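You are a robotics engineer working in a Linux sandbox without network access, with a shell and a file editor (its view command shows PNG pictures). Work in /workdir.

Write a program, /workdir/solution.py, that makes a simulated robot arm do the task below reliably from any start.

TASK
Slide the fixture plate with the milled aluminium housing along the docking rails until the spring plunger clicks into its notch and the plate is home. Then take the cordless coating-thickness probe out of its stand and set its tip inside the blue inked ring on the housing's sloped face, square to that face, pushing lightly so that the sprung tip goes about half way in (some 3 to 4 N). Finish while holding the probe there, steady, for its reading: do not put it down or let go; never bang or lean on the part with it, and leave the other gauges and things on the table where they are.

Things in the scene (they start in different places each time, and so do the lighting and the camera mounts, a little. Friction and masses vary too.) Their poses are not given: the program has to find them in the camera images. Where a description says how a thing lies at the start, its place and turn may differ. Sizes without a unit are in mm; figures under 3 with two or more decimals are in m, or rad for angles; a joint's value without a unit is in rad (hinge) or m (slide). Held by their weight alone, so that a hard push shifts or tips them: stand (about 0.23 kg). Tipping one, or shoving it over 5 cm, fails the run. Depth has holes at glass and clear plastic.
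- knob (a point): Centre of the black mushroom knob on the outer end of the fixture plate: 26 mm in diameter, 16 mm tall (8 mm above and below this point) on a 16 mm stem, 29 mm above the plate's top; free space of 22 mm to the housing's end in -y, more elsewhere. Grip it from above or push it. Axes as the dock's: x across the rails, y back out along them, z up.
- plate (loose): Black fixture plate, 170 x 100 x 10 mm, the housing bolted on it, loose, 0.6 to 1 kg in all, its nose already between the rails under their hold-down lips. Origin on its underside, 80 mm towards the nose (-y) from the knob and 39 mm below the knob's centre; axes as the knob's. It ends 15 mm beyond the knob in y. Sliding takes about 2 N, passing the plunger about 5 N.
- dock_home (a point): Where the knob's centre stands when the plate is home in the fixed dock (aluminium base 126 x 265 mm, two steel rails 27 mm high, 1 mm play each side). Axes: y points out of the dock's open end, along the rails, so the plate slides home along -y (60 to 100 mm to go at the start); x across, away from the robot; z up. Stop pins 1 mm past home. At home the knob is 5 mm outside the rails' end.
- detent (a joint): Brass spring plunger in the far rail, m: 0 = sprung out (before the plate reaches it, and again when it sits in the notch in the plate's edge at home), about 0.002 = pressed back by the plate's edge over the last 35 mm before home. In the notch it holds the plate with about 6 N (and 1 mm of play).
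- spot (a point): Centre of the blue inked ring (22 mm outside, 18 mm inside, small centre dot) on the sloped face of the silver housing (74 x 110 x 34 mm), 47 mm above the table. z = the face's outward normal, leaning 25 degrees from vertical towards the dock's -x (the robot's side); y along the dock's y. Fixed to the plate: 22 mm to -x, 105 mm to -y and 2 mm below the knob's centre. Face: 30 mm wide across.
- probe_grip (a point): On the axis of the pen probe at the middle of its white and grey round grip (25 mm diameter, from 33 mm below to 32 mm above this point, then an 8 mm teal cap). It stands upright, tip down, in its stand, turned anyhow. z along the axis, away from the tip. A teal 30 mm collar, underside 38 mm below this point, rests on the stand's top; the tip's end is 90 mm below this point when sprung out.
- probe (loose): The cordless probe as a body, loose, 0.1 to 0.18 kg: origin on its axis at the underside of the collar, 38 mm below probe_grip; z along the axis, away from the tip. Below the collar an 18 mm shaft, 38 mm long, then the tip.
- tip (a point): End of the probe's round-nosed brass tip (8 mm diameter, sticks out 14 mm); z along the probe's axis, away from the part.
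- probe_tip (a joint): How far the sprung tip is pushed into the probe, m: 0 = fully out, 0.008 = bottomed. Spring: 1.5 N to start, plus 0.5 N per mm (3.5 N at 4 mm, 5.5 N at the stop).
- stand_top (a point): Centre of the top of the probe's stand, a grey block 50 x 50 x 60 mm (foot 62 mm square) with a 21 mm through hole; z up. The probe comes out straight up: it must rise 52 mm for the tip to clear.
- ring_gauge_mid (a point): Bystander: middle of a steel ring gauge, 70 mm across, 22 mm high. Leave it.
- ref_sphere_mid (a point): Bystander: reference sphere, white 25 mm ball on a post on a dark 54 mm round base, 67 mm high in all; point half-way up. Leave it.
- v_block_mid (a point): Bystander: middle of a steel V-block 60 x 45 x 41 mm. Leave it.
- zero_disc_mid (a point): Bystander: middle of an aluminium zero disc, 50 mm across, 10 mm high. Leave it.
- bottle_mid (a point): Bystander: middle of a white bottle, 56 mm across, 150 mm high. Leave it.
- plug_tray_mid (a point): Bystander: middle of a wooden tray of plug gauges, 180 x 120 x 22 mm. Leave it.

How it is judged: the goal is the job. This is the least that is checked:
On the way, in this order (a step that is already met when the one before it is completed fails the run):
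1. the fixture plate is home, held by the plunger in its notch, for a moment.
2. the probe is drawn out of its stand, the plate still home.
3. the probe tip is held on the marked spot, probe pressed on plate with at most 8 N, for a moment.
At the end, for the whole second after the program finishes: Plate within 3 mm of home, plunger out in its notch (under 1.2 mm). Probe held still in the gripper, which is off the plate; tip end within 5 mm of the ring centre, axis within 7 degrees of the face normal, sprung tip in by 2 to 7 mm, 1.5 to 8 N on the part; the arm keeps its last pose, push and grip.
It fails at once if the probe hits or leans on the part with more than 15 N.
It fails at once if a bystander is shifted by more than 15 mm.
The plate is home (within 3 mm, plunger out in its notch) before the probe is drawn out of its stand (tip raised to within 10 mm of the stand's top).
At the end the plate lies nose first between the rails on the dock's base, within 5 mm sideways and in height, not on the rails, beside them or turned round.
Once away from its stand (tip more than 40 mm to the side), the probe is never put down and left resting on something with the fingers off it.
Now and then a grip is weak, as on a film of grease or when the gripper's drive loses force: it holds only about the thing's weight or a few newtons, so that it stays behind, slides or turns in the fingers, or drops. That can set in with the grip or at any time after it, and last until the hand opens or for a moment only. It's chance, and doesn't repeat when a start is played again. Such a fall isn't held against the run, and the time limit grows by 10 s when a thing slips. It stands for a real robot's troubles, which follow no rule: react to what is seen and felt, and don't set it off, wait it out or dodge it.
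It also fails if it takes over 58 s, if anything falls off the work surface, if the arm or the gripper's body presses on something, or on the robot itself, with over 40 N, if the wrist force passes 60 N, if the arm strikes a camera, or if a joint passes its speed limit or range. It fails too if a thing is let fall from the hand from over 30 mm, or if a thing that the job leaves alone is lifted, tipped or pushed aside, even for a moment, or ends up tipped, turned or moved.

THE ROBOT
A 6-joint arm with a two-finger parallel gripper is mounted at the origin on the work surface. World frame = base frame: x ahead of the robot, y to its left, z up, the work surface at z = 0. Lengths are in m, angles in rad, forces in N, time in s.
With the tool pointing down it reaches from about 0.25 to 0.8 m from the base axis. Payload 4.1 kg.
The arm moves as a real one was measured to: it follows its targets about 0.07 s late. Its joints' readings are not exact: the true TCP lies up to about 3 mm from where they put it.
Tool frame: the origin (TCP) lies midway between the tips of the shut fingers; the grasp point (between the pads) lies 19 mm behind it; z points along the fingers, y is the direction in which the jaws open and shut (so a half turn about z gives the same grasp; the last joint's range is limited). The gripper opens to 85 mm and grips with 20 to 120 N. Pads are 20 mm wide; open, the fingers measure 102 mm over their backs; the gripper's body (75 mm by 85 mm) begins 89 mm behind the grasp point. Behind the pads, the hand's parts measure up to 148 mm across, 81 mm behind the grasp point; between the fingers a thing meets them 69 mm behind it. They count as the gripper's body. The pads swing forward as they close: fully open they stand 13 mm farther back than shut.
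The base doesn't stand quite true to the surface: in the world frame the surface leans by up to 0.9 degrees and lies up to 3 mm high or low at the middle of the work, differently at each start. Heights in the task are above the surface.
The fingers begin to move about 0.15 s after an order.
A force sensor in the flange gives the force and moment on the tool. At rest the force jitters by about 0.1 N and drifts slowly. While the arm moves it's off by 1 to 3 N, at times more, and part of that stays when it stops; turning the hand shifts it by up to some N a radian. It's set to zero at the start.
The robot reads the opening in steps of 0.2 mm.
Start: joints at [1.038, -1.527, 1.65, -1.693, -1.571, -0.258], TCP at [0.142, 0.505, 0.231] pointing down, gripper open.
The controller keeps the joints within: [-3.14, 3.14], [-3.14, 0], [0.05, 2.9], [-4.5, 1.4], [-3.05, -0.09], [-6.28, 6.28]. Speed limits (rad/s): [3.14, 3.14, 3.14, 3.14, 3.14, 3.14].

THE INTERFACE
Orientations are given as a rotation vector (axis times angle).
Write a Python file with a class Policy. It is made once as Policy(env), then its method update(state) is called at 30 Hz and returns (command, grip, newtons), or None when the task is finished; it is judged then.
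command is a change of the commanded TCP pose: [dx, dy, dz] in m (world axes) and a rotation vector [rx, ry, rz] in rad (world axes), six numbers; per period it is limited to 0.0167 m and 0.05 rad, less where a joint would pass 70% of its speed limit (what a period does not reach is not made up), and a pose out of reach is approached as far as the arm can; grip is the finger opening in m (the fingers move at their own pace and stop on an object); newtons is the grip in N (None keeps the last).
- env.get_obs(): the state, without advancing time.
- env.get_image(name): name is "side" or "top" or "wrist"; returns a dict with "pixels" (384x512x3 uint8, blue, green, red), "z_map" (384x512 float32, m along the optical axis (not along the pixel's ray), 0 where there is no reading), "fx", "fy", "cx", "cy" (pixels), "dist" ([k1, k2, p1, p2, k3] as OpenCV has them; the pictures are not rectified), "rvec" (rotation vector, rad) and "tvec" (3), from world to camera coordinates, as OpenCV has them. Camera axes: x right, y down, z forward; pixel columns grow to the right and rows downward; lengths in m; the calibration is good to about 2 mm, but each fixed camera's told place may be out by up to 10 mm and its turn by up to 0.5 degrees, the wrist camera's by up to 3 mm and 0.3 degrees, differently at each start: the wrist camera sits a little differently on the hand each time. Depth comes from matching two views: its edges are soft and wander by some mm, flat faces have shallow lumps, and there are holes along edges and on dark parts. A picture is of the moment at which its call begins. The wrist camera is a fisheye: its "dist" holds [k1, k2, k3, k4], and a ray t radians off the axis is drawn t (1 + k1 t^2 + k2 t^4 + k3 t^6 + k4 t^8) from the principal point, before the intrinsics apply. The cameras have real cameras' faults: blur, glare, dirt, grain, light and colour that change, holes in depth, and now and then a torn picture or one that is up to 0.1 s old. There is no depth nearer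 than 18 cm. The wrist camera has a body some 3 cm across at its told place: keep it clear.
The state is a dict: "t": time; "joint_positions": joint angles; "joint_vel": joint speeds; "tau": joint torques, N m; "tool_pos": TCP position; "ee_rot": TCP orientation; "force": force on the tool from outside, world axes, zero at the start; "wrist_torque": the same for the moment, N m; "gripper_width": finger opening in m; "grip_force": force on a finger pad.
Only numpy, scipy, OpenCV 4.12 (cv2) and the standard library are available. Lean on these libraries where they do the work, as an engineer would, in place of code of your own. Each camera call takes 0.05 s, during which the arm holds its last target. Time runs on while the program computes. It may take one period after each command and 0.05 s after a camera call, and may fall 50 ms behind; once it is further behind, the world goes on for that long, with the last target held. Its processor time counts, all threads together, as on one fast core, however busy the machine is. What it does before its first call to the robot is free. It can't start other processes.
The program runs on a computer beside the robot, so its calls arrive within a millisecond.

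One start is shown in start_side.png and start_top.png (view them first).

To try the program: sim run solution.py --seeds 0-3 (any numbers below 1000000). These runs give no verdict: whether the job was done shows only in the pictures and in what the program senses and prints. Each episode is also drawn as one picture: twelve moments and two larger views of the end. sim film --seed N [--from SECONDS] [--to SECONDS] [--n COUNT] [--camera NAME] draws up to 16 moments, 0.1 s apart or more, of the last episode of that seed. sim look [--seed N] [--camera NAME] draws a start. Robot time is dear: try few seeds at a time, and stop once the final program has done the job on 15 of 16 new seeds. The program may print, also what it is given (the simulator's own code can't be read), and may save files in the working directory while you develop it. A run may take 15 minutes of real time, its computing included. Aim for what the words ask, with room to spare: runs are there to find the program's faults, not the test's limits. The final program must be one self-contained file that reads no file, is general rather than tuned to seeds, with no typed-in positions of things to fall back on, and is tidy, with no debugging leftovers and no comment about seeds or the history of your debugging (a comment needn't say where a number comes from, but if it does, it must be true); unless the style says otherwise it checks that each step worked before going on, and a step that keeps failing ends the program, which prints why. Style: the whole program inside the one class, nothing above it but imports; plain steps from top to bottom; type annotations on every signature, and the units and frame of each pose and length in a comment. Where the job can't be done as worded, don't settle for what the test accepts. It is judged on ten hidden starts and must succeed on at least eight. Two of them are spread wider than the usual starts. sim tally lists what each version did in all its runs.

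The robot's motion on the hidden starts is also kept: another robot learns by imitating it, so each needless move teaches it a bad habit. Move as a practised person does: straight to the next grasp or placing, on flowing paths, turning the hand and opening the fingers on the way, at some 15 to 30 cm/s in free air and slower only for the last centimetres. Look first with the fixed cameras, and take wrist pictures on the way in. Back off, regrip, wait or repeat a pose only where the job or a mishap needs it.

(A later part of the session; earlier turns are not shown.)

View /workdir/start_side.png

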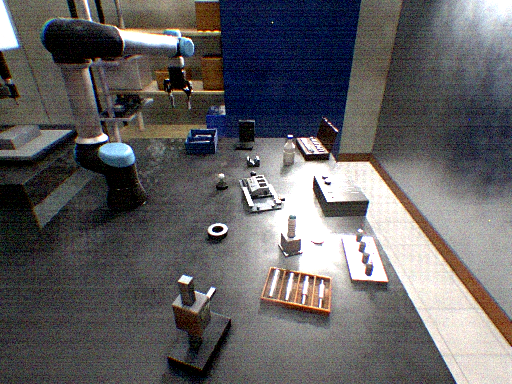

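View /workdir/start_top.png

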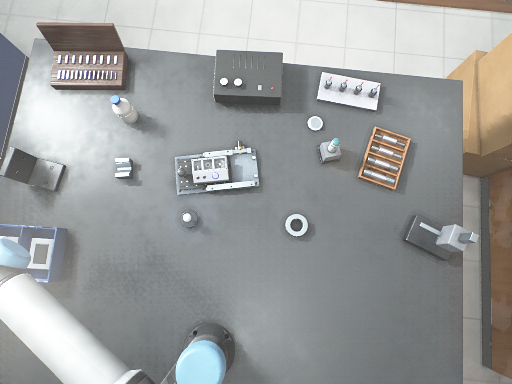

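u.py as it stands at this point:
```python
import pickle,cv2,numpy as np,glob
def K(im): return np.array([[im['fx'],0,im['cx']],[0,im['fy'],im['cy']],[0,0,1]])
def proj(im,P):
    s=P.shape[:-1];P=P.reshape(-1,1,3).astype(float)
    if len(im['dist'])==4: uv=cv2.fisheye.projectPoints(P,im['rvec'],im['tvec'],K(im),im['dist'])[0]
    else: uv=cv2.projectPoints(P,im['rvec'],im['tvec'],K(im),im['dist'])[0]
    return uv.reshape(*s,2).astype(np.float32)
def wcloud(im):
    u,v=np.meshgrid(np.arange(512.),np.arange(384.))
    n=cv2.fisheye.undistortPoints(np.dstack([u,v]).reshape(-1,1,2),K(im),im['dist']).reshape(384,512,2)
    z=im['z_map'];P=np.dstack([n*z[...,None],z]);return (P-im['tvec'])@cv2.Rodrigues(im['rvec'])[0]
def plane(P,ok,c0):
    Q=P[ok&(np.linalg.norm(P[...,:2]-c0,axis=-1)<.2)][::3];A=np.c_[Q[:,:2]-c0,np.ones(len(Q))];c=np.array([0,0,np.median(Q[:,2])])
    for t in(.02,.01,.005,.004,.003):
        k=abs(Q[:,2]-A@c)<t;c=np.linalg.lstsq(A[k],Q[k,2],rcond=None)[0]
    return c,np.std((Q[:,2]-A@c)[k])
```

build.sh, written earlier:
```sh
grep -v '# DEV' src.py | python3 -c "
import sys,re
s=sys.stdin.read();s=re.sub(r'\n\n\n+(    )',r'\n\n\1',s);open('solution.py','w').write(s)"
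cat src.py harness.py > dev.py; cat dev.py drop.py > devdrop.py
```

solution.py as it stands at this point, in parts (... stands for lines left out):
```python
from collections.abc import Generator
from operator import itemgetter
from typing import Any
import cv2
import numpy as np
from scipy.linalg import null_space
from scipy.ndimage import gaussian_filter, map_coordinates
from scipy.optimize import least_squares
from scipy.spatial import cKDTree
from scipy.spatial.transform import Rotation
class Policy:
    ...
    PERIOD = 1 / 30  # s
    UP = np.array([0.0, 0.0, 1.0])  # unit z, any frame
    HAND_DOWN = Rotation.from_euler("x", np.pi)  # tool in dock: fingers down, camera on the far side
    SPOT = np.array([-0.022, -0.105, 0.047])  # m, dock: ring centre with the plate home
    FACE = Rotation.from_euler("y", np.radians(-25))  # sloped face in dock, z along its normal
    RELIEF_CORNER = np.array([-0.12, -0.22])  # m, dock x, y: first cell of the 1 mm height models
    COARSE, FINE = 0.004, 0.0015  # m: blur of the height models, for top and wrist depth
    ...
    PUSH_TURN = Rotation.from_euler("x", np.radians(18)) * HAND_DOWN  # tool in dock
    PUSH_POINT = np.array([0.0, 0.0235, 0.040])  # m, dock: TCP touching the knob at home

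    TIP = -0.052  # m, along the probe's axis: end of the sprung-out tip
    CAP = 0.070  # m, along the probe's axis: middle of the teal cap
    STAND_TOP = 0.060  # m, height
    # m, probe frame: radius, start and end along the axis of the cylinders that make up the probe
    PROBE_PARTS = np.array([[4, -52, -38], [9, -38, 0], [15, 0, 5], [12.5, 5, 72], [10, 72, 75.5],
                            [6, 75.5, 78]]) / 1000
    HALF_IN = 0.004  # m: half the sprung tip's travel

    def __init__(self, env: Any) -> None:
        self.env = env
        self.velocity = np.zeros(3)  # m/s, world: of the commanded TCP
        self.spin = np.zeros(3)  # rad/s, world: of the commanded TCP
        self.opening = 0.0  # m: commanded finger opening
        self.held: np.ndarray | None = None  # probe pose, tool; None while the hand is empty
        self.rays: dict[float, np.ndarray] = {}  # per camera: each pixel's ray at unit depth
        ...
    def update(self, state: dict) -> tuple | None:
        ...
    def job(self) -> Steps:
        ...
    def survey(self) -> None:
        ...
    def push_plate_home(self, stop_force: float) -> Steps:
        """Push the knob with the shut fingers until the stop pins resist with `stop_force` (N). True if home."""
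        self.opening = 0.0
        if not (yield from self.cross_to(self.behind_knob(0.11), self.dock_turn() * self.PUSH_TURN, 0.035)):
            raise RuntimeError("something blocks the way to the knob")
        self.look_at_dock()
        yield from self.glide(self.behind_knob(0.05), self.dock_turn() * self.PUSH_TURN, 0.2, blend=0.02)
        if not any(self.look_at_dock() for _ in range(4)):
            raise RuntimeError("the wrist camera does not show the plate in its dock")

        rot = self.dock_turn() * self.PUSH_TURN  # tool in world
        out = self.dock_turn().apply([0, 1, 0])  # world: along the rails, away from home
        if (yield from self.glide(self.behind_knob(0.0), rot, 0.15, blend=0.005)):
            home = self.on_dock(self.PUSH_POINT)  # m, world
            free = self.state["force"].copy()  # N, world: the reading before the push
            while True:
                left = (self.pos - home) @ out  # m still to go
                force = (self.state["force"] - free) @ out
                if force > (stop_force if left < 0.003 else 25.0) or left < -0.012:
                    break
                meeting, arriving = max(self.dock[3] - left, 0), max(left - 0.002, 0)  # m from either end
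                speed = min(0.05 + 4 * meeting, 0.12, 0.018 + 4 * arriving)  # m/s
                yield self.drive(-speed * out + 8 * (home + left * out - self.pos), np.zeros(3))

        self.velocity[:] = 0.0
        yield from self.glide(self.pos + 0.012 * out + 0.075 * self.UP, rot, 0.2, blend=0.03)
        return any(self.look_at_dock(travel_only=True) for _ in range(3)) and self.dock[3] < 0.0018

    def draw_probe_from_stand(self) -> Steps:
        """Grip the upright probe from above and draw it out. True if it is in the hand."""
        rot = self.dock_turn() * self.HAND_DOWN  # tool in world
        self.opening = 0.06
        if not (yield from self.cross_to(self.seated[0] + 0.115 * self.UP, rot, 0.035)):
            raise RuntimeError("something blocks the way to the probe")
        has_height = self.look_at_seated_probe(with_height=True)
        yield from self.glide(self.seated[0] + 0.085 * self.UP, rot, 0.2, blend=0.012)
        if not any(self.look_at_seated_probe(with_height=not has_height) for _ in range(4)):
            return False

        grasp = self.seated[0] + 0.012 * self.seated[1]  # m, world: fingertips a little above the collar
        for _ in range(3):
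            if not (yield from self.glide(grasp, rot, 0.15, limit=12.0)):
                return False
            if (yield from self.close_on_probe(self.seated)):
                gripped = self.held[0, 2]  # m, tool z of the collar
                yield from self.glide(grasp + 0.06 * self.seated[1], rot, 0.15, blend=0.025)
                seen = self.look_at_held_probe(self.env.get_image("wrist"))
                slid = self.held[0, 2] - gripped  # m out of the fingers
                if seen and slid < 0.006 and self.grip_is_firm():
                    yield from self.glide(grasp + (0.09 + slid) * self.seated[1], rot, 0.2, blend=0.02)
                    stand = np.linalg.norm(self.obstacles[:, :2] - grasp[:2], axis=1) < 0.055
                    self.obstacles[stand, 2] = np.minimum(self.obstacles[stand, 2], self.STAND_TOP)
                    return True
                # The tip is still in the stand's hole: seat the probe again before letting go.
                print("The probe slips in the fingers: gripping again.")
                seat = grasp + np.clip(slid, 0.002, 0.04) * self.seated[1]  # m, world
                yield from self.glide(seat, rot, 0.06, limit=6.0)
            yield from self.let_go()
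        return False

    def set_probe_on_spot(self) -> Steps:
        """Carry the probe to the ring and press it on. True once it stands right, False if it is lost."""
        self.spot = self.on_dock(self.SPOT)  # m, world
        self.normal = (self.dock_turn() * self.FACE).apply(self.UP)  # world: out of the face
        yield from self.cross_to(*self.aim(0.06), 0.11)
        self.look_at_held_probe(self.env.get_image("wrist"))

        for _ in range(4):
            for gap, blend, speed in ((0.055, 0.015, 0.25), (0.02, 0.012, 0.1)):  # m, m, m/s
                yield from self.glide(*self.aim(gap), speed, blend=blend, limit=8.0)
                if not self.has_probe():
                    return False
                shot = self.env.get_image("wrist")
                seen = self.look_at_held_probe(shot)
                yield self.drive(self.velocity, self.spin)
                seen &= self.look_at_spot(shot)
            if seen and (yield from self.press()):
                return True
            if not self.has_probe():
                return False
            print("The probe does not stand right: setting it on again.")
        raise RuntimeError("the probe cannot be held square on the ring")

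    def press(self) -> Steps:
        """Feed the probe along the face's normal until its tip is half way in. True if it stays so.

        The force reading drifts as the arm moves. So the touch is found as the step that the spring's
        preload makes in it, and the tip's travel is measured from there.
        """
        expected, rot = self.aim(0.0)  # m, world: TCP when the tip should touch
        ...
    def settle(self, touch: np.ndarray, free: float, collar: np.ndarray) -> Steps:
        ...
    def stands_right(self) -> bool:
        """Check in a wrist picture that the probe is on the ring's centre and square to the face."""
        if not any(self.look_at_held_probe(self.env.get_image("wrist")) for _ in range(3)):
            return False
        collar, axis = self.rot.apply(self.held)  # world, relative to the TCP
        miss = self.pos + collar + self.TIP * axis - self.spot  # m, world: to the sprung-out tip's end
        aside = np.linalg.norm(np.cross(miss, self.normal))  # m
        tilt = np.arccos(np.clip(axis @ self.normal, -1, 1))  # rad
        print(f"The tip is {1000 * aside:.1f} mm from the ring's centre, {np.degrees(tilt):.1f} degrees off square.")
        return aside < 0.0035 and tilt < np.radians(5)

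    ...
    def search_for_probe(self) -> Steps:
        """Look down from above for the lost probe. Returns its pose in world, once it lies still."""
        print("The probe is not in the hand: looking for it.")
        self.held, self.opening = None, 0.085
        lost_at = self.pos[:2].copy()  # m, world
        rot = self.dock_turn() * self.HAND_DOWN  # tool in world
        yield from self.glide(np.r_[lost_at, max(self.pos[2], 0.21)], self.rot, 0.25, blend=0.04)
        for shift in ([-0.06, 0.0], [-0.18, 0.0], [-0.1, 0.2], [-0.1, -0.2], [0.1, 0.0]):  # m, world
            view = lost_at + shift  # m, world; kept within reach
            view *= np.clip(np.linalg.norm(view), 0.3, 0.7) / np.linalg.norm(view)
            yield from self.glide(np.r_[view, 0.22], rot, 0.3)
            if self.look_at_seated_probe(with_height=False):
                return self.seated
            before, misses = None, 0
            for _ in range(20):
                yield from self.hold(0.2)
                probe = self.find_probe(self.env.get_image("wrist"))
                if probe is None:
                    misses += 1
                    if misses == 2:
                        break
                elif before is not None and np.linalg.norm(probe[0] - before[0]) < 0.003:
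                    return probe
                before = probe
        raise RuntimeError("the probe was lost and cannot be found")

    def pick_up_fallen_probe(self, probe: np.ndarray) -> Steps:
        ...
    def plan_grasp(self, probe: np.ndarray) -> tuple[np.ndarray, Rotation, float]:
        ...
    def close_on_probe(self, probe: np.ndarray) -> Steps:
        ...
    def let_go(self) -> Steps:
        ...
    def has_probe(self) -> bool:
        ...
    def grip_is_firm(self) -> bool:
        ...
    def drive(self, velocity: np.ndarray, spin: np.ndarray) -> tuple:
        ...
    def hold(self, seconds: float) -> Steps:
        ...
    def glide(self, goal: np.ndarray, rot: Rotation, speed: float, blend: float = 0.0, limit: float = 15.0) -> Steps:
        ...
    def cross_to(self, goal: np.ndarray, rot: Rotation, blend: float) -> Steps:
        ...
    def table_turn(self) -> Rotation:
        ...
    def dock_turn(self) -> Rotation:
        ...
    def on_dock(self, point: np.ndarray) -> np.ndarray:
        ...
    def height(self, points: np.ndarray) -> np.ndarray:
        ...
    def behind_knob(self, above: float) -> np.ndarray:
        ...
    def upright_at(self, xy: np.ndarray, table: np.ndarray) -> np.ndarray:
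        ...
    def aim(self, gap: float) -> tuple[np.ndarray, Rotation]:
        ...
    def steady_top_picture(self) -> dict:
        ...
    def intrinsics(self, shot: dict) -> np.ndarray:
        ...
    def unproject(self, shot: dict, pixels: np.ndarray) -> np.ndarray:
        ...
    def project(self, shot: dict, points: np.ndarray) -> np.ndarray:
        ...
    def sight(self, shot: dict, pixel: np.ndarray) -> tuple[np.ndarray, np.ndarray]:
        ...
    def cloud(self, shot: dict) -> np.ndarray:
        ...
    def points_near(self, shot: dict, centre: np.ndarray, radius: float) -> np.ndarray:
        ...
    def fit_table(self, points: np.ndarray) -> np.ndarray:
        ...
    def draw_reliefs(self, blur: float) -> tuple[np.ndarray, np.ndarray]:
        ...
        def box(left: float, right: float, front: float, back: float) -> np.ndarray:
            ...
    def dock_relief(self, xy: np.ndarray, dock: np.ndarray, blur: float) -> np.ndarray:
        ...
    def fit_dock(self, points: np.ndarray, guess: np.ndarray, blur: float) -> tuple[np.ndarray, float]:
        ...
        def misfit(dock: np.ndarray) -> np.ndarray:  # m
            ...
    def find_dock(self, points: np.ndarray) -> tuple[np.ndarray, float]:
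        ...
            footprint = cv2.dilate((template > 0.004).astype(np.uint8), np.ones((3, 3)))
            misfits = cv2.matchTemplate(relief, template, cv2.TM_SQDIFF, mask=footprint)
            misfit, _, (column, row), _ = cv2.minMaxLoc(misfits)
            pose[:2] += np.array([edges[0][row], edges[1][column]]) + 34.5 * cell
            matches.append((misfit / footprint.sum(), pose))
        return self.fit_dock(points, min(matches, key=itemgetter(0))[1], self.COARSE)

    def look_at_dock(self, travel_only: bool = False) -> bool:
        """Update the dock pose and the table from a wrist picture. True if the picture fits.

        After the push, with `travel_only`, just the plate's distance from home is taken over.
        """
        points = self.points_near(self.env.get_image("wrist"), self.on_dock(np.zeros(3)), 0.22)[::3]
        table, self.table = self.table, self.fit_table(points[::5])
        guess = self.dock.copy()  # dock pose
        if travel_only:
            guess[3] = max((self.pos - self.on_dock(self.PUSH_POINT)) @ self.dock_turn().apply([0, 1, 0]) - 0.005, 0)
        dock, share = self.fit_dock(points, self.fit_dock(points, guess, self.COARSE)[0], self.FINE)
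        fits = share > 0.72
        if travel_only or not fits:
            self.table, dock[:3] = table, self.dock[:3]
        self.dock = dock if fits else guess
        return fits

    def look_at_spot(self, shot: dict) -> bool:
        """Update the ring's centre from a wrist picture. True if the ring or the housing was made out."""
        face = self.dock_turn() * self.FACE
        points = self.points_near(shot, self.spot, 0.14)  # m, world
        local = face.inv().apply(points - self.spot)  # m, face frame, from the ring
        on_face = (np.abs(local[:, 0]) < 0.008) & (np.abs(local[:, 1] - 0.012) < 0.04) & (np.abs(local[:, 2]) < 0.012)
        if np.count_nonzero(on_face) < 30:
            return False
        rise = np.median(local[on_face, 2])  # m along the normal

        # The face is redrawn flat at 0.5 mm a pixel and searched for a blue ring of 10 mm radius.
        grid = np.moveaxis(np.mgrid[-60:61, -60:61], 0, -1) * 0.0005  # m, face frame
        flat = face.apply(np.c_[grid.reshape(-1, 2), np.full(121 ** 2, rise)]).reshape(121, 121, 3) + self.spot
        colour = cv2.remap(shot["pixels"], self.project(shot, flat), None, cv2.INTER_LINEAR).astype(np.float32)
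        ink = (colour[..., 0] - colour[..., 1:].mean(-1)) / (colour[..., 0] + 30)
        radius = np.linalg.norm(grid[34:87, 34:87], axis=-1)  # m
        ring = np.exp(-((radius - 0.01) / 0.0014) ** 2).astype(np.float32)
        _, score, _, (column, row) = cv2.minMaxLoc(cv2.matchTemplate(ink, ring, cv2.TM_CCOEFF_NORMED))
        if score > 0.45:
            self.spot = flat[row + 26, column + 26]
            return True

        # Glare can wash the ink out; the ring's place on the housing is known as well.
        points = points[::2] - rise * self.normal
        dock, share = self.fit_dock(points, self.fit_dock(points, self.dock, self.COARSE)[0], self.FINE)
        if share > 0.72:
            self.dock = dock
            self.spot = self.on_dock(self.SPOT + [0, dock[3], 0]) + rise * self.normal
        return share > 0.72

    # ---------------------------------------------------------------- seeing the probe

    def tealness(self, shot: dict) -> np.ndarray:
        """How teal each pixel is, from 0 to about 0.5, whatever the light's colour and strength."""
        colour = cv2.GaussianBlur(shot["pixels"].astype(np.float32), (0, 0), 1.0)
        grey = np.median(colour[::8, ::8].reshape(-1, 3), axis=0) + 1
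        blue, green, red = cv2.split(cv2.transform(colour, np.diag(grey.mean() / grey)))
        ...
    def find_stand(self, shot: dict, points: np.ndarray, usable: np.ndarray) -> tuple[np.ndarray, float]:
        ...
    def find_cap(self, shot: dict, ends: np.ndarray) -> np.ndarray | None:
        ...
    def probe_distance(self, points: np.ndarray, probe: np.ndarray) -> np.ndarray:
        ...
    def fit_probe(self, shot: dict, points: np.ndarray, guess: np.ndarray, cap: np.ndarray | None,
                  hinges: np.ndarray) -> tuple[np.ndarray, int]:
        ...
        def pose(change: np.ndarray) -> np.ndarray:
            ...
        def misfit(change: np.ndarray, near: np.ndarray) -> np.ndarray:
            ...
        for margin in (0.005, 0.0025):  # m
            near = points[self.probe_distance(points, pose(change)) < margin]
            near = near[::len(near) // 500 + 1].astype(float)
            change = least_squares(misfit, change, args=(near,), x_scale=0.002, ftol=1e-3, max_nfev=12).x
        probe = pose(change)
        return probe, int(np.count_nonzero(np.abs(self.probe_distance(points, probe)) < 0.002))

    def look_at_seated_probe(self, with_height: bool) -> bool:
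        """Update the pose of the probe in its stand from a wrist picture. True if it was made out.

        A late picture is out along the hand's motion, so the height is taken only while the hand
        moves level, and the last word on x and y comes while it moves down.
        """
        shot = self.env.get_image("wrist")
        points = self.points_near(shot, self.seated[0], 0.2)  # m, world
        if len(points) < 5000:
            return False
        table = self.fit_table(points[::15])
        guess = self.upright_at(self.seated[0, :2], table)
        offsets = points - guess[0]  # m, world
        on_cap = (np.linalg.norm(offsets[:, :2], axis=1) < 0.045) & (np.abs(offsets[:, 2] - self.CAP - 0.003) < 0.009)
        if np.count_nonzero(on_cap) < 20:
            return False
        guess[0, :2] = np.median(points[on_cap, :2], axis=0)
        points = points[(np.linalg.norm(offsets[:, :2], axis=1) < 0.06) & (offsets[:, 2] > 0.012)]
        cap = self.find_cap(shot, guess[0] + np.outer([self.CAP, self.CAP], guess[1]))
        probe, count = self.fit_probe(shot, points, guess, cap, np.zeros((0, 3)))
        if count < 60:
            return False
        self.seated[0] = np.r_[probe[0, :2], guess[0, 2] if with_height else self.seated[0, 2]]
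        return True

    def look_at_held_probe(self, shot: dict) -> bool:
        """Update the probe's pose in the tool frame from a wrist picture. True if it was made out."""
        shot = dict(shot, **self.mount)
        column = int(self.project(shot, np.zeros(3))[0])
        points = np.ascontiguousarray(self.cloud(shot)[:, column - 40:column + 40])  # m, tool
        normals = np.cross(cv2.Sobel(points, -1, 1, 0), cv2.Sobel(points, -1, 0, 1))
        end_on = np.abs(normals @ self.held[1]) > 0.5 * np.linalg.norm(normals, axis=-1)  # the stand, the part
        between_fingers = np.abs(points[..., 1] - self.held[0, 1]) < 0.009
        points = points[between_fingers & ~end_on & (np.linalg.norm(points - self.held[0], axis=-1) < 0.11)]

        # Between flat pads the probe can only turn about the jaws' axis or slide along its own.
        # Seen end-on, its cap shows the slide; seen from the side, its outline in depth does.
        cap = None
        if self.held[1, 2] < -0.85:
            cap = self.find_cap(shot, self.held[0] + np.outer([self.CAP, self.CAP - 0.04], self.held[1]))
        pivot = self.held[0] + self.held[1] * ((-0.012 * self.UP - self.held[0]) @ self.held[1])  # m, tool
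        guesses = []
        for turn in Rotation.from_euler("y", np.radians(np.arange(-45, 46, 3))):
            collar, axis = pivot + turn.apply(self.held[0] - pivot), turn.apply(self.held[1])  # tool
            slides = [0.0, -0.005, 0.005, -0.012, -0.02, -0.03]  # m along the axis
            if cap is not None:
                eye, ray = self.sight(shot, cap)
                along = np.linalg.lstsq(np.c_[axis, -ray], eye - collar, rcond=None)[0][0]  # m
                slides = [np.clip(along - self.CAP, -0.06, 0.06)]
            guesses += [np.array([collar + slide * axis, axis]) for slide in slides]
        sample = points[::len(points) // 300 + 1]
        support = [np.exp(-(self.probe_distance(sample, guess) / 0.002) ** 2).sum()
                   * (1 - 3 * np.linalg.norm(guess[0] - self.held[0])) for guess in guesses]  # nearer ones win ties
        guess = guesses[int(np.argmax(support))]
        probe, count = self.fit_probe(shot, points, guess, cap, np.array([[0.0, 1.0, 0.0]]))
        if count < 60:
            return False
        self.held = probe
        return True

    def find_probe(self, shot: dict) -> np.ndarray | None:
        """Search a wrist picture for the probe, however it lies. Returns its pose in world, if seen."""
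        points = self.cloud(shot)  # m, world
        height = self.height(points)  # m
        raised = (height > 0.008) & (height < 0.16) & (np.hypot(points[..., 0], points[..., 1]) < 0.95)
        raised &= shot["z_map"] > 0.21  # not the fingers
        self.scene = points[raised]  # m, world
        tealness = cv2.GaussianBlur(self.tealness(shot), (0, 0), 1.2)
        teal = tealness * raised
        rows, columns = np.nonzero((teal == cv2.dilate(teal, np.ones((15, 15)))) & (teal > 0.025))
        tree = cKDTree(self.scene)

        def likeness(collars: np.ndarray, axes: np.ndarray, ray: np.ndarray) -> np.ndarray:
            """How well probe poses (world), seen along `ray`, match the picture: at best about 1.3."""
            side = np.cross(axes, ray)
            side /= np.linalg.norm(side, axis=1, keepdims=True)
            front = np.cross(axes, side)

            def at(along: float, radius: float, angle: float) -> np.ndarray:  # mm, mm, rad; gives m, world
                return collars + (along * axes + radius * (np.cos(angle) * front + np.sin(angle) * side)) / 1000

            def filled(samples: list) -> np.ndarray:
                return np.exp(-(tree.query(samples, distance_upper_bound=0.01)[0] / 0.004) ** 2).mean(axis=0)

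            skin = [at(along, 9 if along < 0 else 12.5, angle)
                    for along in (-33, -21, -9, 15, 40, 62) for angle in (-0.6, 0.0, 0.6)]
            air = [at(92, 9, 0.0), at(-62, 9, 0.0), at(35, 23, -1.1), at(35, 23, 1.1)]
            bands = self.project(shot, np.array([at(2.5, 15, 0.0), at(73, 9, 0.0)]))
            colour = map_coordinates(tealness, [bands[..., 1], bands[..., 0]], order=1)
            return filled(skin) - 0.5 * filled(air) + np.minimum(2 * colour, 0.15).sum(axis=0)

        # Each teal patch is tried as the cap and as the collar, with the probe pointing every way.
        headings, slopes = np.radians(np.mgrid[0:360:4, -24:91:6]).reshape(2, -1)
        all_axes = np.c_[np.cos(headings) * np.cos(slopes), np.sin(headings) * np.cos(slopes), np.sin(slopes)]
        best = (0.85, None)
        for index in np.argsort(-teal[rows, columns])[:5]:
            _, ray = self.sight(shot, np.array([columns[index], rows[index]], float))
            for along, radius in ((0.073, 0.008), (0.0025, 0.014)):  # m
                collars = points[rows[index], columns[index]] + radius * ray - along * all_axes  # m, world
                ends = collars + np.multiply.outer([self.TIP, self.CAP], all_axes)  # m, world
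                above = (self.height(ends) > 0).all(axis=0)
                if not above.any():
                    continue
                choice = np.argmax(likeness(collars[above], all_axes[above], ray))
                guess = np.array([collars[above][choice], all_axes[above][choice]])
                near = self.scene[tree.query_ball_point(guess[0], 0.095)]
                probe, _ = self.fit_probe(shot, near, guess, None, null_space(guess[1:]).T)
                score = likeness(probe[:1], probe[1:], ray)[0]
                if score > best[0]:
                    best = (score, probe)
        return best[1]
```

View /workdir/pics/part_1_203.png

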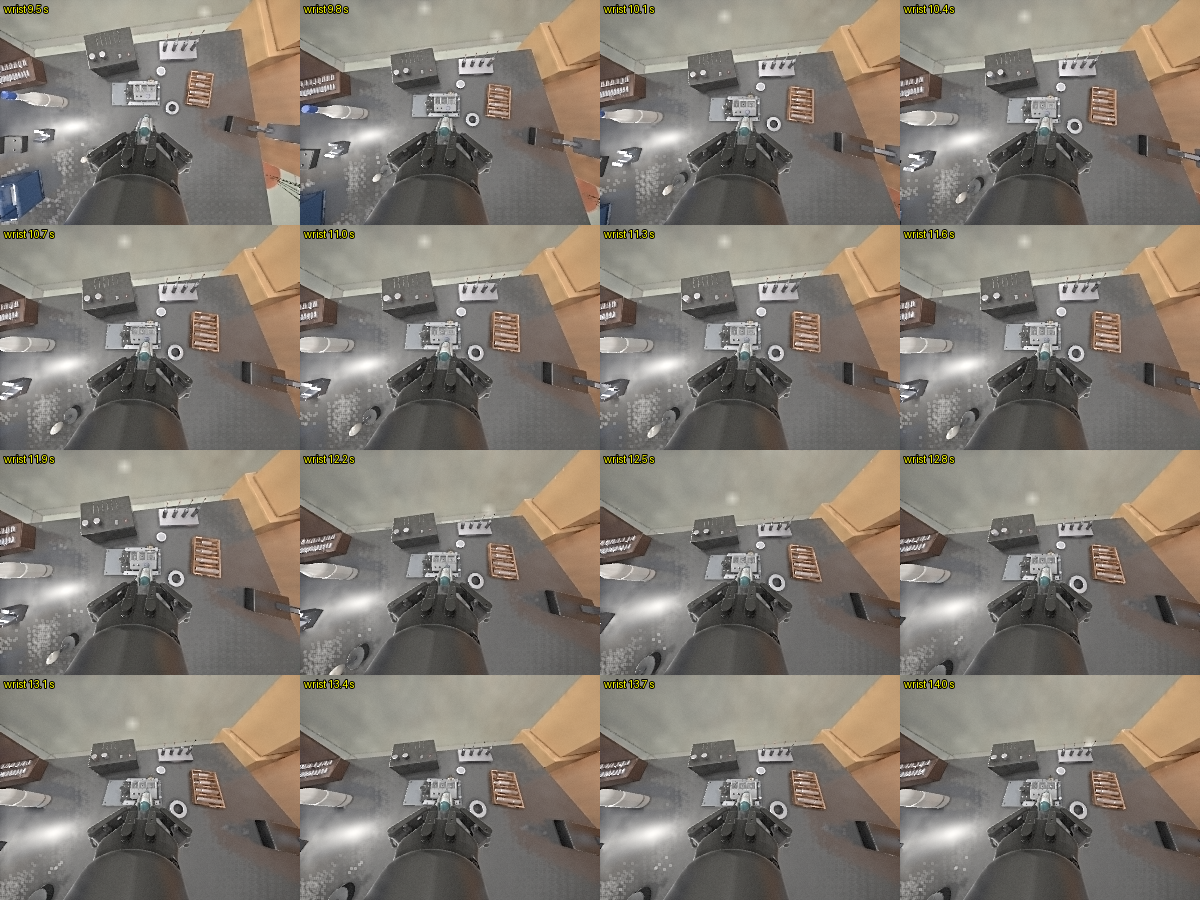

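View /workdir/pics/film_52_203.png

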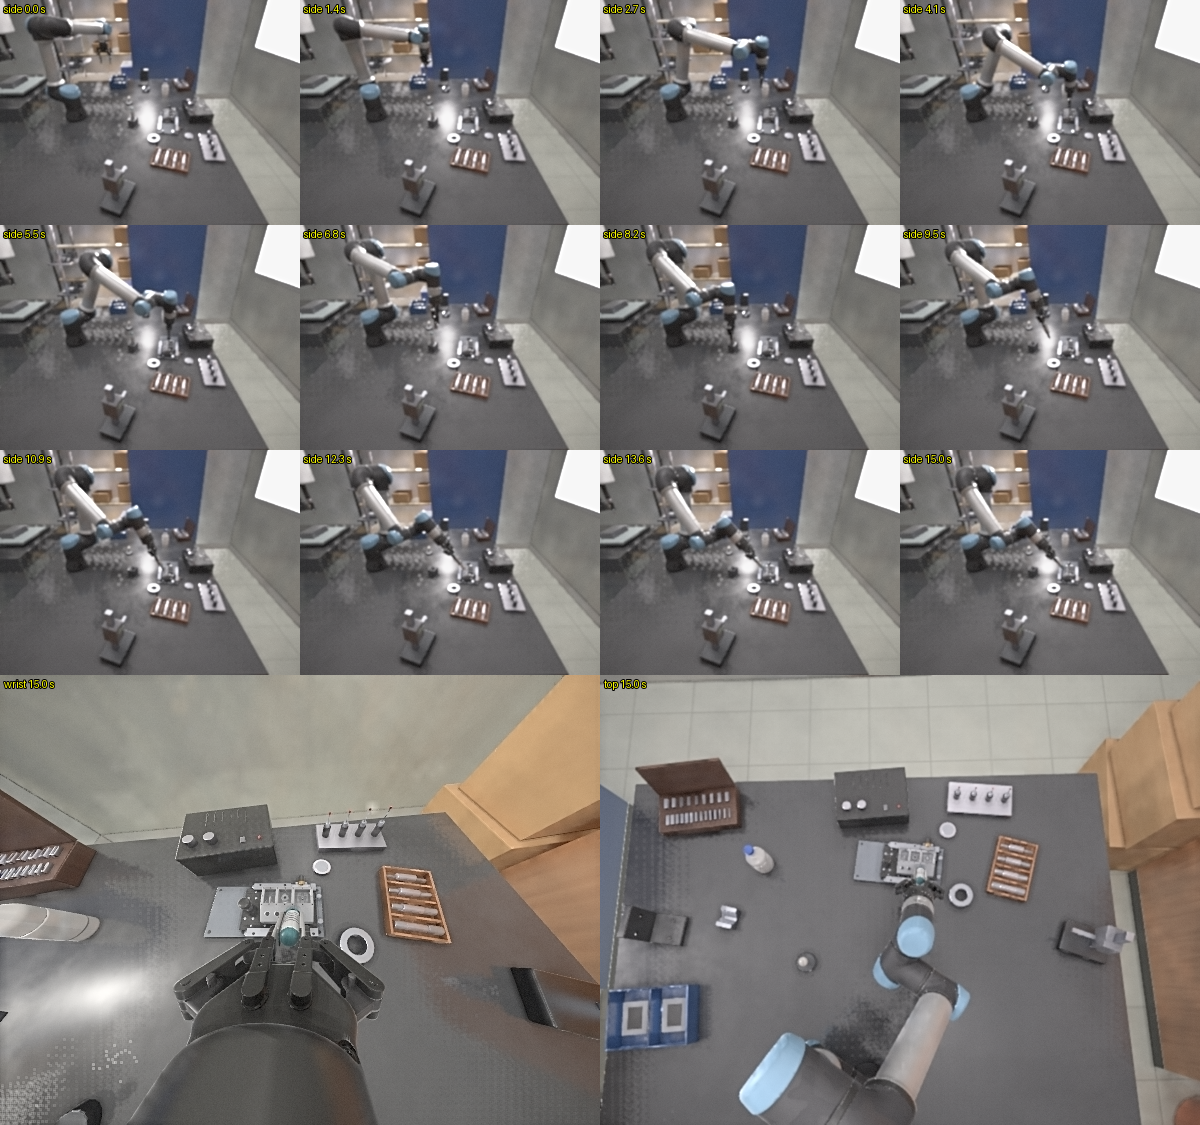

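```bash
cd /workdir; sim run dev.py --seeds 203 | grep -v drawn | tee out.txt; f=$(grep -o 'data/r[0-9]*.pkl' out.txt); python3 - $f <<'E'
from u import *
import sys
d=pickle.load(open(sys.argv[1],'rb'));a=[];b=[]
for t,g,n,k in [x for x in d['notes'] if x[1]=='held'][:7]:
    im=d['ims'][n-1][2];h=cv2.applyColorMap(np.clip((im['z_map']-.17)/.15*255,0,255).astype(np.uint8),cv2.COLORMAP_TURBO);h[im['z_map']==0]=0
    a.append(cv2.resize(im['pixels'][170:330,200:290],None,fx=3,fy=3));b.append(cv2.resize(h[170:290,200:290],None,fx=3,fy=3,interpolation=0))
cv2.imwrite('pics/a.png',np.vstack([np.hstack(a),np.hstack(b)]))
E
```

View /workdir/pics/a.png

```text
seed 203: ran (13.42 s, 0.12 s of it while the program computed)
  peaks (forces smoothed over 0.04 s; joint_speed as a share of its limit): {'wrist_N': 14.56, 'joint_speed': 0.3}
  printed:
    0.00 survey dock=[0.657, -0.0458, -0.1342, 0.0944] fit=0.768 stand_fit=0.4591 stand=[0.416, -0.1194]
    2.79 dock dock=[0.6626, -0.0611, -0.1259, 0.0958] share=0.9269 h=0.002
    3.21 dock dock=[0.6624, -0.061, -0.1284, 0.0952] share=0.8877 h=0.0016
    5.36 pushed left=-0.0036 force=13.3369
    5.66 dock dock=[0.661, -0.0608, -0.1409, 0.0003] share=0.9046 h=0.0012
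    6.99 seated guess=[0.4257, -0.1324, 0.0606] probe=[0.422, -0.1336, 0.0619] count=631.0
    8.61 held collar=[-0.0003, 0.0, 0.0133] tip=[-0.0001, 0.0, 0.0653] tilt=0.2609 count=392.0 cap=[236.0403, 277.5356]
    8.61 lift slid=0.001 seen=1.0 firm=1.0
    9.16 held collar=[-0.0005, 0.0002, 0.0131] tip=[-0.0009, 0.0002, 0.0651] tilt=-0.3518 count=397.0 cap=[236.1011, 277.3079]
    9.64 held collar=[-0.0006, 0.0002, 0.0134] tip=[-0.0006, 0.0002, 0.0654] tilt=-0.0074 count=407.0 cap=[236.042, 277.3938]
    9.72 ring score=0.7136 shift=[-0.0005, -0.0025, 0.0011]
    10.03 held collar=[-0.0007, 0.0003, 0.0134] tip=[-0.001, 0.0003, 0.0654] tilt=-0.3734 count=393.0 cap=[236.0817, 277.14]
    10.11 ring score=0.9237 shift=[-0.0, 0.0, -0.0002]
    12.07 held collar=[-0.0006, 0.0002, 0.0133] tip=[-0.0008, 0.0002, 0.0653] tilt=-0.1795 count=411.0 cap=[236.1821, 277.3086]
    The tip is 0.2 mm from the ring's centre, 0.1 degrees off square.
    12.07 pressed by_travel=0.0041 by_force=0.0041 slid=0.0001
    Holding the probe with its tip 4.1 mm in, at 3.5 N.
    data/r7788.pkl slow [(0.0, 0.19)]
1 run
```

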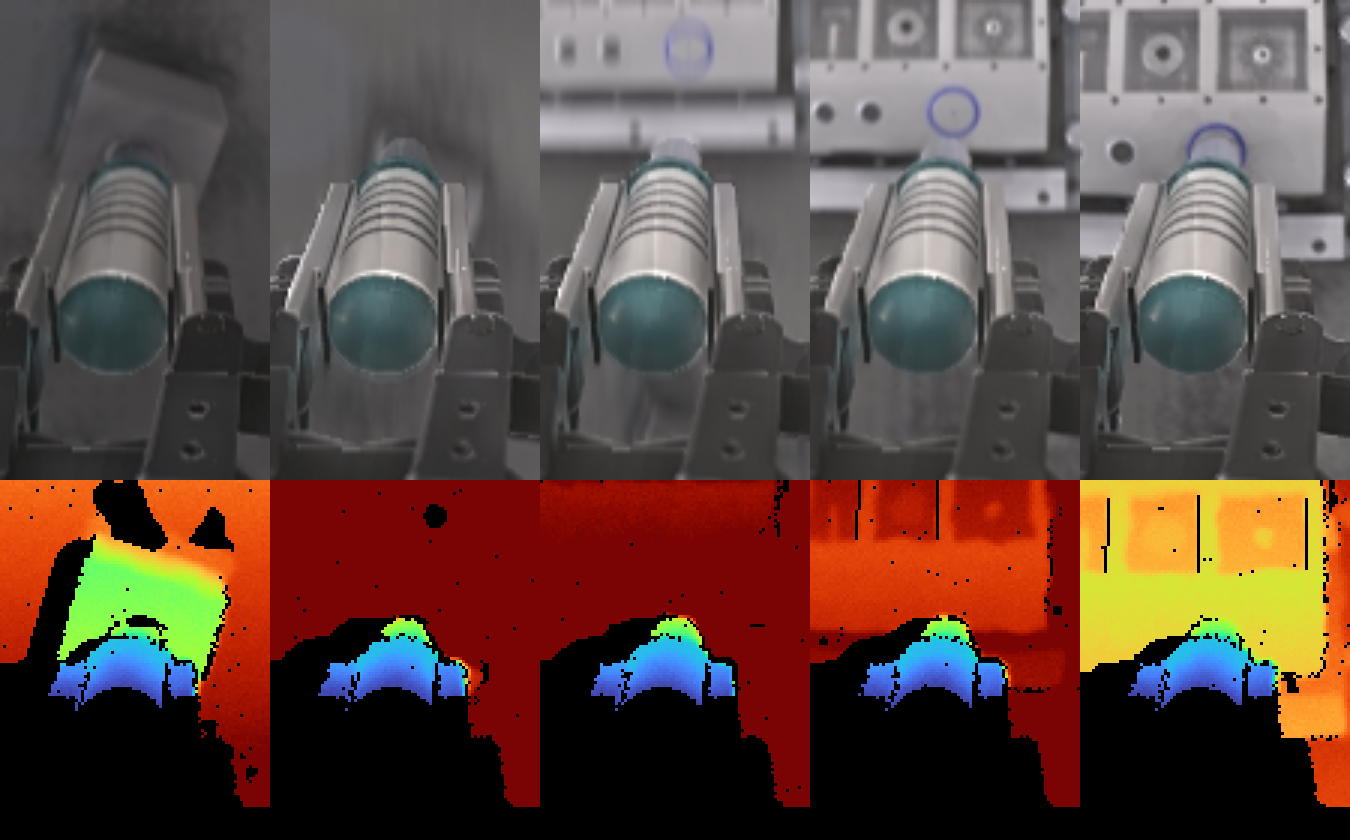

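```bash
cd /workdir; cat > t9.py <<'E'
from u import *
out=[]
for f in sorted(glob.glob('data/r*')+glob.glob('old/r*')):
    d=pickle.load(open(f,'rb'))
    for i,(n,o,im) in enumerate(d['ims']):
        g=cv2.cvtColor(im['pixels'],cv2.COLOR_BGR2GRAY).astype(np.float32);g=cv2.blur(g,(5,1));g-=cv2.blur(g,(61,1))
        r=np.abs(np.diff(g,axis=0)).mean(1);from scipy.ndimage import median_filter
        s=r/median_filter(r,9);out.append((s.max(),f,i,n,s.argmax(),im))
out.sort(key=lambda x:-x[0]);print(len(out),[(round(float(o[0]),1),o[3],int(o[4])) for o in out[:12]])
dc=lambda im:cv2.applyColorMap(np.clip(im['z_map']/(1.4 if im['fx']>300 else .5)*255,0,255).astype(np.uint8),cv2.COLORMAP_TURBO)
cv2.imwrite('pics/a.png',np.vstack([np.hstack([o[5]['pixels'] for o in out[:3]]),np.hstack([dc(o[5]) for o in out[:3]])]))
E
python3 t9.py
cat > off6.py <<'E'
import pickle,glob,sys,numpy as np,cv2
from scipy.spatial.transform import Rotation
ns={};exec(open('src.py').read(),ns);p=ns['Policy'](None);rng=np.random.default_rng(0);np.set_printoptions(suppress=True)
d=pickle.load(open('data/r7788.pkl','rb'));last={}
p.note=lambda t,**k:last.update(k)
_,o,w=d['ims'][0];R=Rotation.from_rotvec(w['rvec']);p.mount=dict(rvec=(R*Rotation.from_rotvec(o['ee_rot'])).as_rotvec(),tvec=R.apply(o['tool_pos'])+w['tvec'])
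H=[d['ims'][n-1][2] for t,g,n,k in d['notes'] if g=='held'];good=np.array([[-.0006,.0002,.0133],[0,0,-1.]])
for mode in('hole','tear'):
  bad=stuck=0
  for i in range(150):
    im={k:np.copy(v) if k in('pixels','z_map') else v for k,v in H[-1].items()}
    if mode=='hole': cv2.ellipse(im['z_map'],(int(rng.uniform(228,252)),int(rng.uniform(215,245))),(int(rng.uniform(5,16)),int(rng.uniform(5,16))),rng.uniform(0,180),0,360,0,-1)
    else:
        r=int(rng.uniform(150,310));s=int(rng.uniform(-30,30));im['pixels'][r:]=np.roll(im['pixels'][r:],s,1)
    p.held=good.copy();p.look_at_held_probe(im);e=np.linalg.norm([1,p.TIP]@(p.held-good))
    if e>.003:
        bad+=1;h=p.held.copy();c=last['count']
        for _ in range(3): p.look_at_held_probe(H[-1])
        e2=np.linalg.norm([1,p.TIP]@(p.held-good));stuck+=e2>.003
        if bad<6: print(mode,h.round(3).ravel(),c,round(e2,4))
  print(mode,bad,stuck)
E
OMP_NUM_THREADS=1 python3 off6.py
```

View /workdir/pics/a.png

```text
256 [(5.7, 'top', 249), (5.5, 'top', 48), (5.4, 'top', 48), (5.2, 'top', 249), (5.1, 'top', 249), (5.1, 'top', 48), (4.8, 'top', 246), (4.7, 'top', 246), (4.5, 'top', 246), (4.4, 'wrist', 149), (3.5, 'wrist', 26), (3.3, 'wrist', 237)]
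hole [ 0.007 -0.001  0.025 -0.223  0.    -0.975] 111 0.0002
hole [ 0.009 -0.002  0.027 -0.28   0.    -0.96 ] 78 0.0226
hole [-0.002  0.     0.011  0.039  0.    -0.999] 146 0.0002
hole [ 0.009 -0.002  0.027 -0.28   0.    -0.96 ] 97 0.0002
hole [ 0.002 -0.001  0.018 -0.074  0.    -0.997] 167 0.0002
hole 12 1
tear [ 0.001  0.01   0.011  0.005  0.    -1.   ] 144 0.0002
tear [ 0.001  0.008  0.013  0.001  0.    -1.   ] 175 0.0002
tear [ 0.001  0.008  0.011  0.008  0.    -1.   ] 174 0.0002
tear [ 0.001 -0.005  0.009  0.02   0.    -1.   ] 228 0.0002
tear [ 0.003  0.012  0.011 -0.029  0.    -1.   ] 119 0.0343
tear 103 44
```

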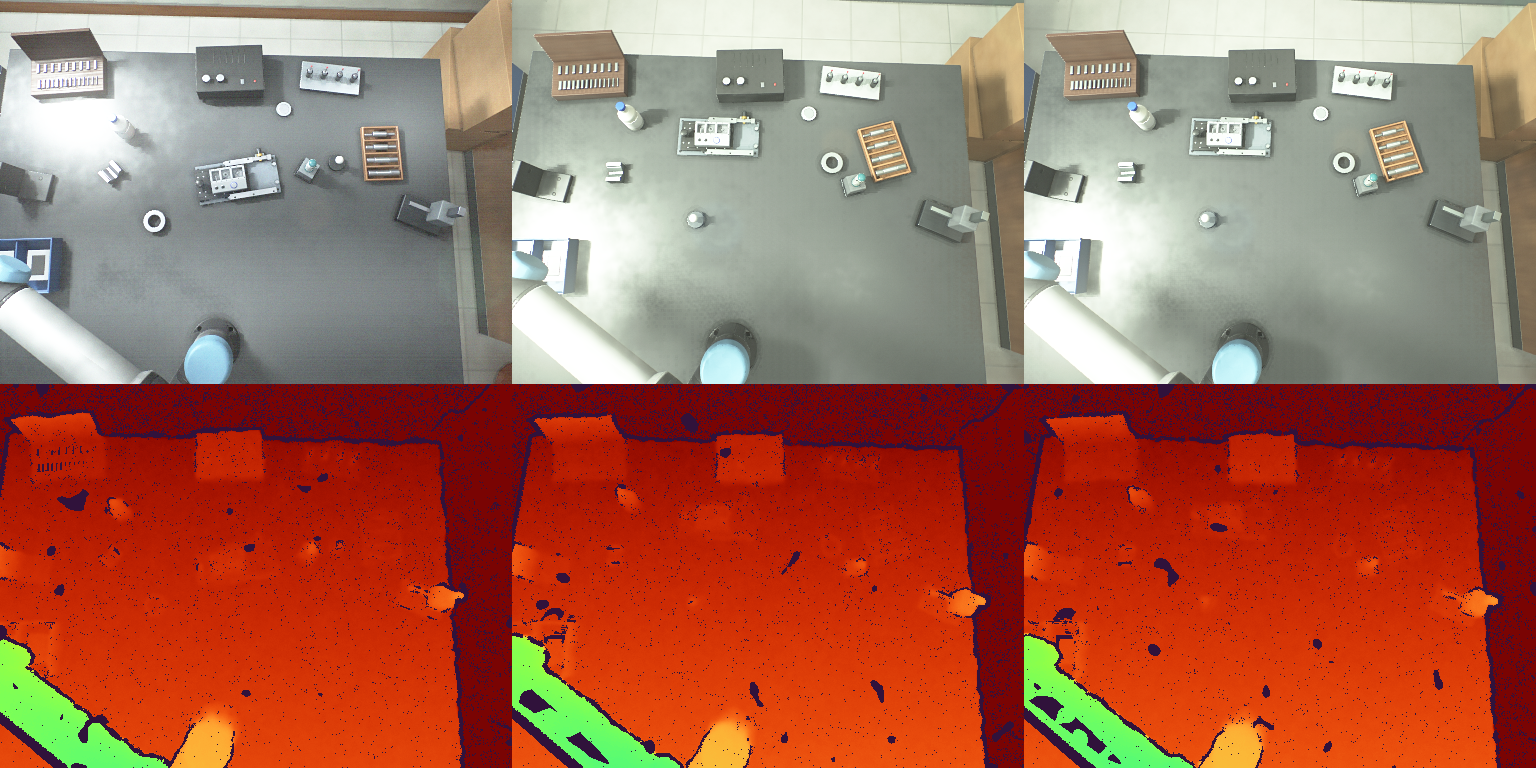

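```bash
cd /workdir; python3 - <<'E'
s=open('src.py').read()
def between(a,b,new):
    global s
    i=s.index(a);j=s.index(b,i) if b else len(s);s=s[:i]+new+s[j:]
def rep(a,b):
    global s
    assert s.count(a)==1,(a,s.count(a)); s=s.replace(a,b)
between("    def look_at_held_probe","    def find_probe",'''    def look_at_held_probe(self, shot: dict) -> bool:
        """Update the probe's pose in the tool frame, starting with this wrist picture. True if it is known.

        A tear or a hole in one picture can mimic a slip, so a change counts only if a second shows it too.
        """
        earlier = [self.held]  # probe poses, tool
        for attempt in range(5):
            probe = self.measure_held_probe(self.env.get_image("wrist") if attempt else shot)
            if probe is None:
                continue
            ends = np.array([[1, self.TIP], [1, self.CAP]]) @ (np.array(earlier) - probe)  # m, tool: their offsets
            if np.linalg.norm(ends, axis=-1).max(axis=1).min() < 0.0028:
                self.held = probe
                return True
            earlier.append(probe)
        return False

    def measure_held_probe(self, shot: dict) -> np.ndarray | None:
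        """The held probe's pose in the tool frame as one wrist picture shows it, if it does so clearly."""
        shot = dict(shot, **self.mount)
        column = int(self.project(shot, np.zeros(3))[0])
        points = np.ascontiguousarray(self.cloud(shot)[:, column - 40:column + 40])  # m, tool
        normals = np.cross(cv2.Sobel(points, -1, 1, 0), cv2.Sobel(points, -1, 0, 1))
        between_fingers = np.abs(points[..., 1] - self.held[0, 1]) < 0.009
        close = between_fingers & (np.linalg.norm(points - self.held[0], axis=-1) < 0.11)
        points, normals = points[close], normals[close] / np.linalg.norm(normals[close], axis=1, keepdims=True)

        def flanks(axis: np.ndarray) -> np.ndarray:
            """The points (m, tool) less those that face along `axis` (tool), like the stand's top or the part."""
            return points[~(np.abs(normals @ axis) > 0.5)]

        # Between flat pads the probe can only turn about the jaws' axis or slide along its own.
        # Seen end-on, its cap shows the slide; seen from the side, its outline in depth does.
        cap = None
        if self.held[1, 2] < -0.85:
            cap = self.find_cap(shot, self.held[0] + np.outer([self.CAP, self.CAP - 0.04], self.held[1]))
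        pivot = self.held[0] + self.held[1] * ((-0.012 * self.UP - self.held[0]) @ self.held[1])  # m, tool
        guesses = []
        for turn in Rotation.from_euler("y", np.radians(np.arange(-45, 46, 3))):
            collar, axis = pivot + turn.apply(self.held[0] - pivot), turn.apply(self.held[1])  # tool
            slides = [0.0, -0.005, 0.005, -0.012, -0.02, -0.03]  # m along the axis
            if cap is not None:
                eye, ray = self.sight(shot, cap)
                along = np.linalg.lstsq(np.c_[axis, -ray], eye - collar, rcond=None)[0][0]  # m
                slides = [np.clip(along - self.CAP, -0.06, 0.06)]
            sample = flanks(axis)[::len(points) // 800 + 1]  # m, tool
            for slide in slides:
                guess = np.array([collar + slide * axis, axis])  # probe pose, tool
                support = np.exp(-(self.probe_distance(sample, guess) / 0.002) ** 2).sum()
                guesses.append((support * (1 - 3 * abs(slide)), guess))  # the smaller slide wins a tie
        guess = max(guesses, key=itemgetter(0))[1]
        probe, count = self.fit_probe(shot, flanks(guess[1]), guess, cap, np.array([[0.0, 1.0, 0.0]]))
        self.note("held", collar=probe[0], tip=probe[0] + self.TIP * probe[1], tilt=np.degrees(np.arctan2(-probe[1, 0], -probe[1, 2])), count=count, cap=cap if cap is not None else 0)  # DEV
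        return probe if count > 200 and abs(probe[0, 1]) < 0.005 else None

''')
# seated
rep('''    def look_at_seated_probe(self, with_height: bool) -> bool:
        """Update the pose of the probe in its stand from a wrist picture. True if it was made out.

        A late''','''    def look_at_seated_probe(self, with_height: bool) -> float:
        """Update the pose of the probe in its stand from a wrist picture.

        Returns how far that moved it (m), or infinity if the probe was not made out.
        A late''')
rep("        if len(points) < 5000:\n            return False","        if len(points) < 5000:\n            return np.inf")
rep("        if np.count_nonzero(on_cap) < 20:\n            return False","        if np.count_nonzero(on_cap) < 20:\n            return np.inf")
rep('''        if count < 60:
            return False
        self.seated[0] = np.r_[probe[0, :2], guess[0, 2] if with_height else self.seated[0, 2]]
        return True''','''        if count < 60:
            return np.inf
        change = np.linalg.norm(probe[0, :2] - self.seated[0, :2])  # m
        self.seated[0] = np.r_[probe[0, :2], guess[0, 2] if with_height else self.seated[0, 2]]
        return change''')
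rep("has_height = self.look_at_seated_probe(with_height=True)","has_height = self.look_at_seated_probe(with_height=True) < np.inf")
rep("self.look_at_seated_probe(with_height=not has_height) for _ in range(4))","self.look_at_seated_probe(with_height=not has_height) < self.AGREED for _ in range(5))")
rep("            if self.look_at_seated_probe(with_height=False):","            if self.look_at_seated_probe(with_height=False) < np.inf:")
rep("    HALF_IN = 0.004  # m: half the sprung tip's travel\n","    HALF_IN = 0.004  # m: half the sprung tip's travel\n    AGREED = 0.0028  # m: a place is trusted once two pictures put it this close together\n")
rep(".min() < 0.0028:",".min() < self.AGREED:")
# dock
rep('''travel_only: bool = False) -> bool:
        """Update the dock pose and the table from a wrist picture. True if the picture fits.

''','''travel_only: bool = False) -> float:
        """Update the dock pose and the table from a wrist picture.

        Returns how far that moved the dock or the plate (m), or infinity if the picture does not fit.
''')
rep('''        fits = share > 0.72
        if travel_only or not fits:
            self.table, dock[:3] = table, self.dock[:3]
        self.dock = dock if fits else guess
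        return fits''','''        fits = share > 0.72
        if travel_only or not fits:
            self.table, dock[:3] = table, self.dock[:3]
        self.dock = dock if fits else guess
        return np.abs(dock - guess)[[0, 1, 3]].max() if fits else np.inf''')
rep("any(self.look_at_dock() for _ in range(4))","any(self.look_at_dock() < self.AGREED for _ in range(6))")
rep("        return any(self.look_at_dock(travel_only=True) for _ in range(3)) and self.dock[3] < 0.0018","        return any(self.look_at_dock(travel_only=True) < np.inf and self.dock[3] < 0.0018 for _ in range(3))")
# spot
rep('''    def look_at_spot(self, shot: dict) -> bool:
        """Update the ring's centre from a wrist picture. True if the ring or the housing was made out."""''','''    def look_at_spot(self, shot: dict) -> float:
        """Update the ring's centre from a wrist picture.

        Returns how far that moved it (m), or infinity if neither the ring nor the housing was made out.
        """''')
rep("        if np.count_nonzero(on_face) < 30:\n            return False","        if np.count_nonzero(on_face) < 30:\n            return np.inf")
between("        if score > 0.45:","    # ---------------------------------------------------------------- seeing the probe",'''        spot = flat[row + 26, column + 26]  # m, world

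        if score < 0.45:  # glare can wash the ink out, but the ring's place on the housing is known too
            points = points[::2] - rise * self.normal
            dock, share = self.fit_dock(points, self.fit_dock(points, self.dock, self.COARSE)[0], self.FINE)
            self.note("noring", dock=dock, share=share)  # DEV
            if share < 0.72:
                return np.inf
            self.dock = dock
            spot = self.on_dock(self.SPOT + [0, dock[3], 0]) + rise * self.normal
        change, self.spot = np.linalg.norm(spot - self.spot), spot
        return change

''')
between("        for _ in range(4):\n            for gap, blend","        raise RuntimeError(\"the probe cannot be held",'''        for _ in range(4):
            for gap, blend, speed in ((0.055, 0.015, 0.25), (0.02, 0.012, 0.1)):  # m, m, m/s
                yield from self.glide(*self.aim(gap), speed, blend=blend, limit=6.0)
                if not self.has_probe():
                    return False
                shot = self.env.get_image("wrist")
                probe_known = self.look_at_held_probe(shot)
                yield self.drive(self.velocity, self.spin)
                spot_known = self.look_at_spot(shot) < self.AGREED
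            if not spot_known:
                spot_known = any(self.look_at_spot(self.env.get_image("wrist")) < self.AGREED for _ in range(3))
            if probe_known and spot_known and (yield from self.press()):
                return True
            if not self.has_probe():
                return False
            print("The probe does not stand right: setting it on again.")
            yield from self.glide(self.pos + 0.035 * self.normal, self.rot, 0.1, blend=0.01)
''')
rep('''        if not any(self.look_at_held_probe(self.env.get_image("wrist")) for _ in range(3)):''','''        if not self.look_at_held_probe(self.env.get_image("wrist")):''')
open('src.py','w').write(s)
s=open('off6.py').read()
s=s.replace("p=ns['Policy'](None)","p=ns['Policy'](type('E',(),{'get_image':lambda s,n:H[-1]})())")
open('off6.py','w').write(s)
E
sh build.sh; awk 'length>120' solution.py; export OMP_NUM_THREADS=1; python3 off6.py; python3 - <<'E'
import pickle,glob,numpy as np,time
from scipy.spatial.transform import Rotation
ns={};exec(open('src.py').read(),ns);p=ns['Policy'](None);last={};p.note=lambda t,**k:last.update(k)
for f in sorted(glob.glob('data/r*'))+['old/r213.pkl']:
    d=pickle.load(open(f,'rb'))
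    _,o,w=[x for x in d['ims'] if x[0]=='wrist'][0];R=Rotation.from_rotvec(w['rvec']);p.mount=dict(rvec=(R*Rotation.from_rotvec(o['ee_rot'])).as_rotvec(),tvec=R.apply(o['tool_pos'])+w['tvec'])
    out=[]
    for t,g,n,k in d['notes']:
        if g=='held':
            ax=(k['collar']-k['tip'])/.052;p.held=np.array([k['collar'],ax]);t0=time.process_time();r=p.measure_held_probe(d['ims'][n-1][2])
            out.append((round(float(np.linalg.norm(last['tip']-k['tip'])*1e3),1),int(last['count']),round(time.process_time()-t0,3)))
    print(f,out)
E
```

```text
hole 0 0
tear 0 0
data/r0196.pkl [(0.2, 309, 0.036), (0.9, 343, 0.022), (0.3, 376, 0.02), (0.1, 376, 0.023), (0.1, 379, 0.021), (0.3, 384, 0.024)]
data/r0498.pkl [(0.1, 398, 0.018), (0.0, 403, 0.017), (0.4, 400, 0.018), (0.1, 401, 0.016), (0.2, 394, 0.021), (0.1, 396, 0.018), (0.7, 403, 0.02), (0.1, 399, 0.018)]
data/r1633.pkl [(2.3, 361, 0.021), (0.1, 406, 0.018), (0.3, 393, 0.016), (0.5, 1810, 0.028), (0.5, 1776, 0.027), (0.4, 1628, 0.028), (0.3, 1775, 0.027), (0.1, 1745, 0.024), (0.1, 1709, 0.025)]
data/r1789.pkl [(0.1, 360, 0.022), (0.4, 362, 0.018), (0.2, 388, 0.018), (0.1, 393, 0.016), (0.3, 405, 0.018), (0.3, 1919, 0.028), (0.1, 1900, 0.027), (1.0, 1913, 0.03), (0.5, 1867, 0.025), (0.7, 1954, 0.025), (0.2, 1876, 0.025)]
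data/r1981.pkl [(0.1, 396, 0.015), (0.1, 408, 0.015), (0.1, 399, 0.015), (0.2, 396, 0.016), (0.4, 398, 0.018)]
data/r4219.pkl [(0.6, 360, 0.016), (0.1, 377, 0.018), (0.1, 415, 0.017), (0.4, 1730, 0.027), (0.6, 1737, 0.026), (0.2, 1719, 0.025), (1.0, 1736, 0.027), (0.4, 1720, 0.026), (0.1, 1758, 0.025)]
data/r6025.pkl [(1.5, 369, 0.021), (0.0, 381, 0.016), (0.2, 409, 0.018), (0.5, 1707, 0.029), (0.5, 1639, 0.026), (0.5, 1686, 0.027), (0.7, 1566, 0.026), (0.1, 1683, 0.024), (0.3, 1675, 0.027)]
data/r7588.pkl [(0.1, 389, 0.019), (0.4, 381, 0.016), (0.3, 406, 0.018), (0.1, 387, 0.014), (0.7, 374, 0.018), (0.5, 385, 0.015), (0.1, 388, 0.017), (0.0, 399, 0.018)]
data/r7788.pkl [(0.3, 394, 0.018), (0.2, 399, 0.019), (0.0, 406, 0.019), (0.2, 396, 0.02), (0.0, 409, 0.02)]
old/r213.pkl []
```

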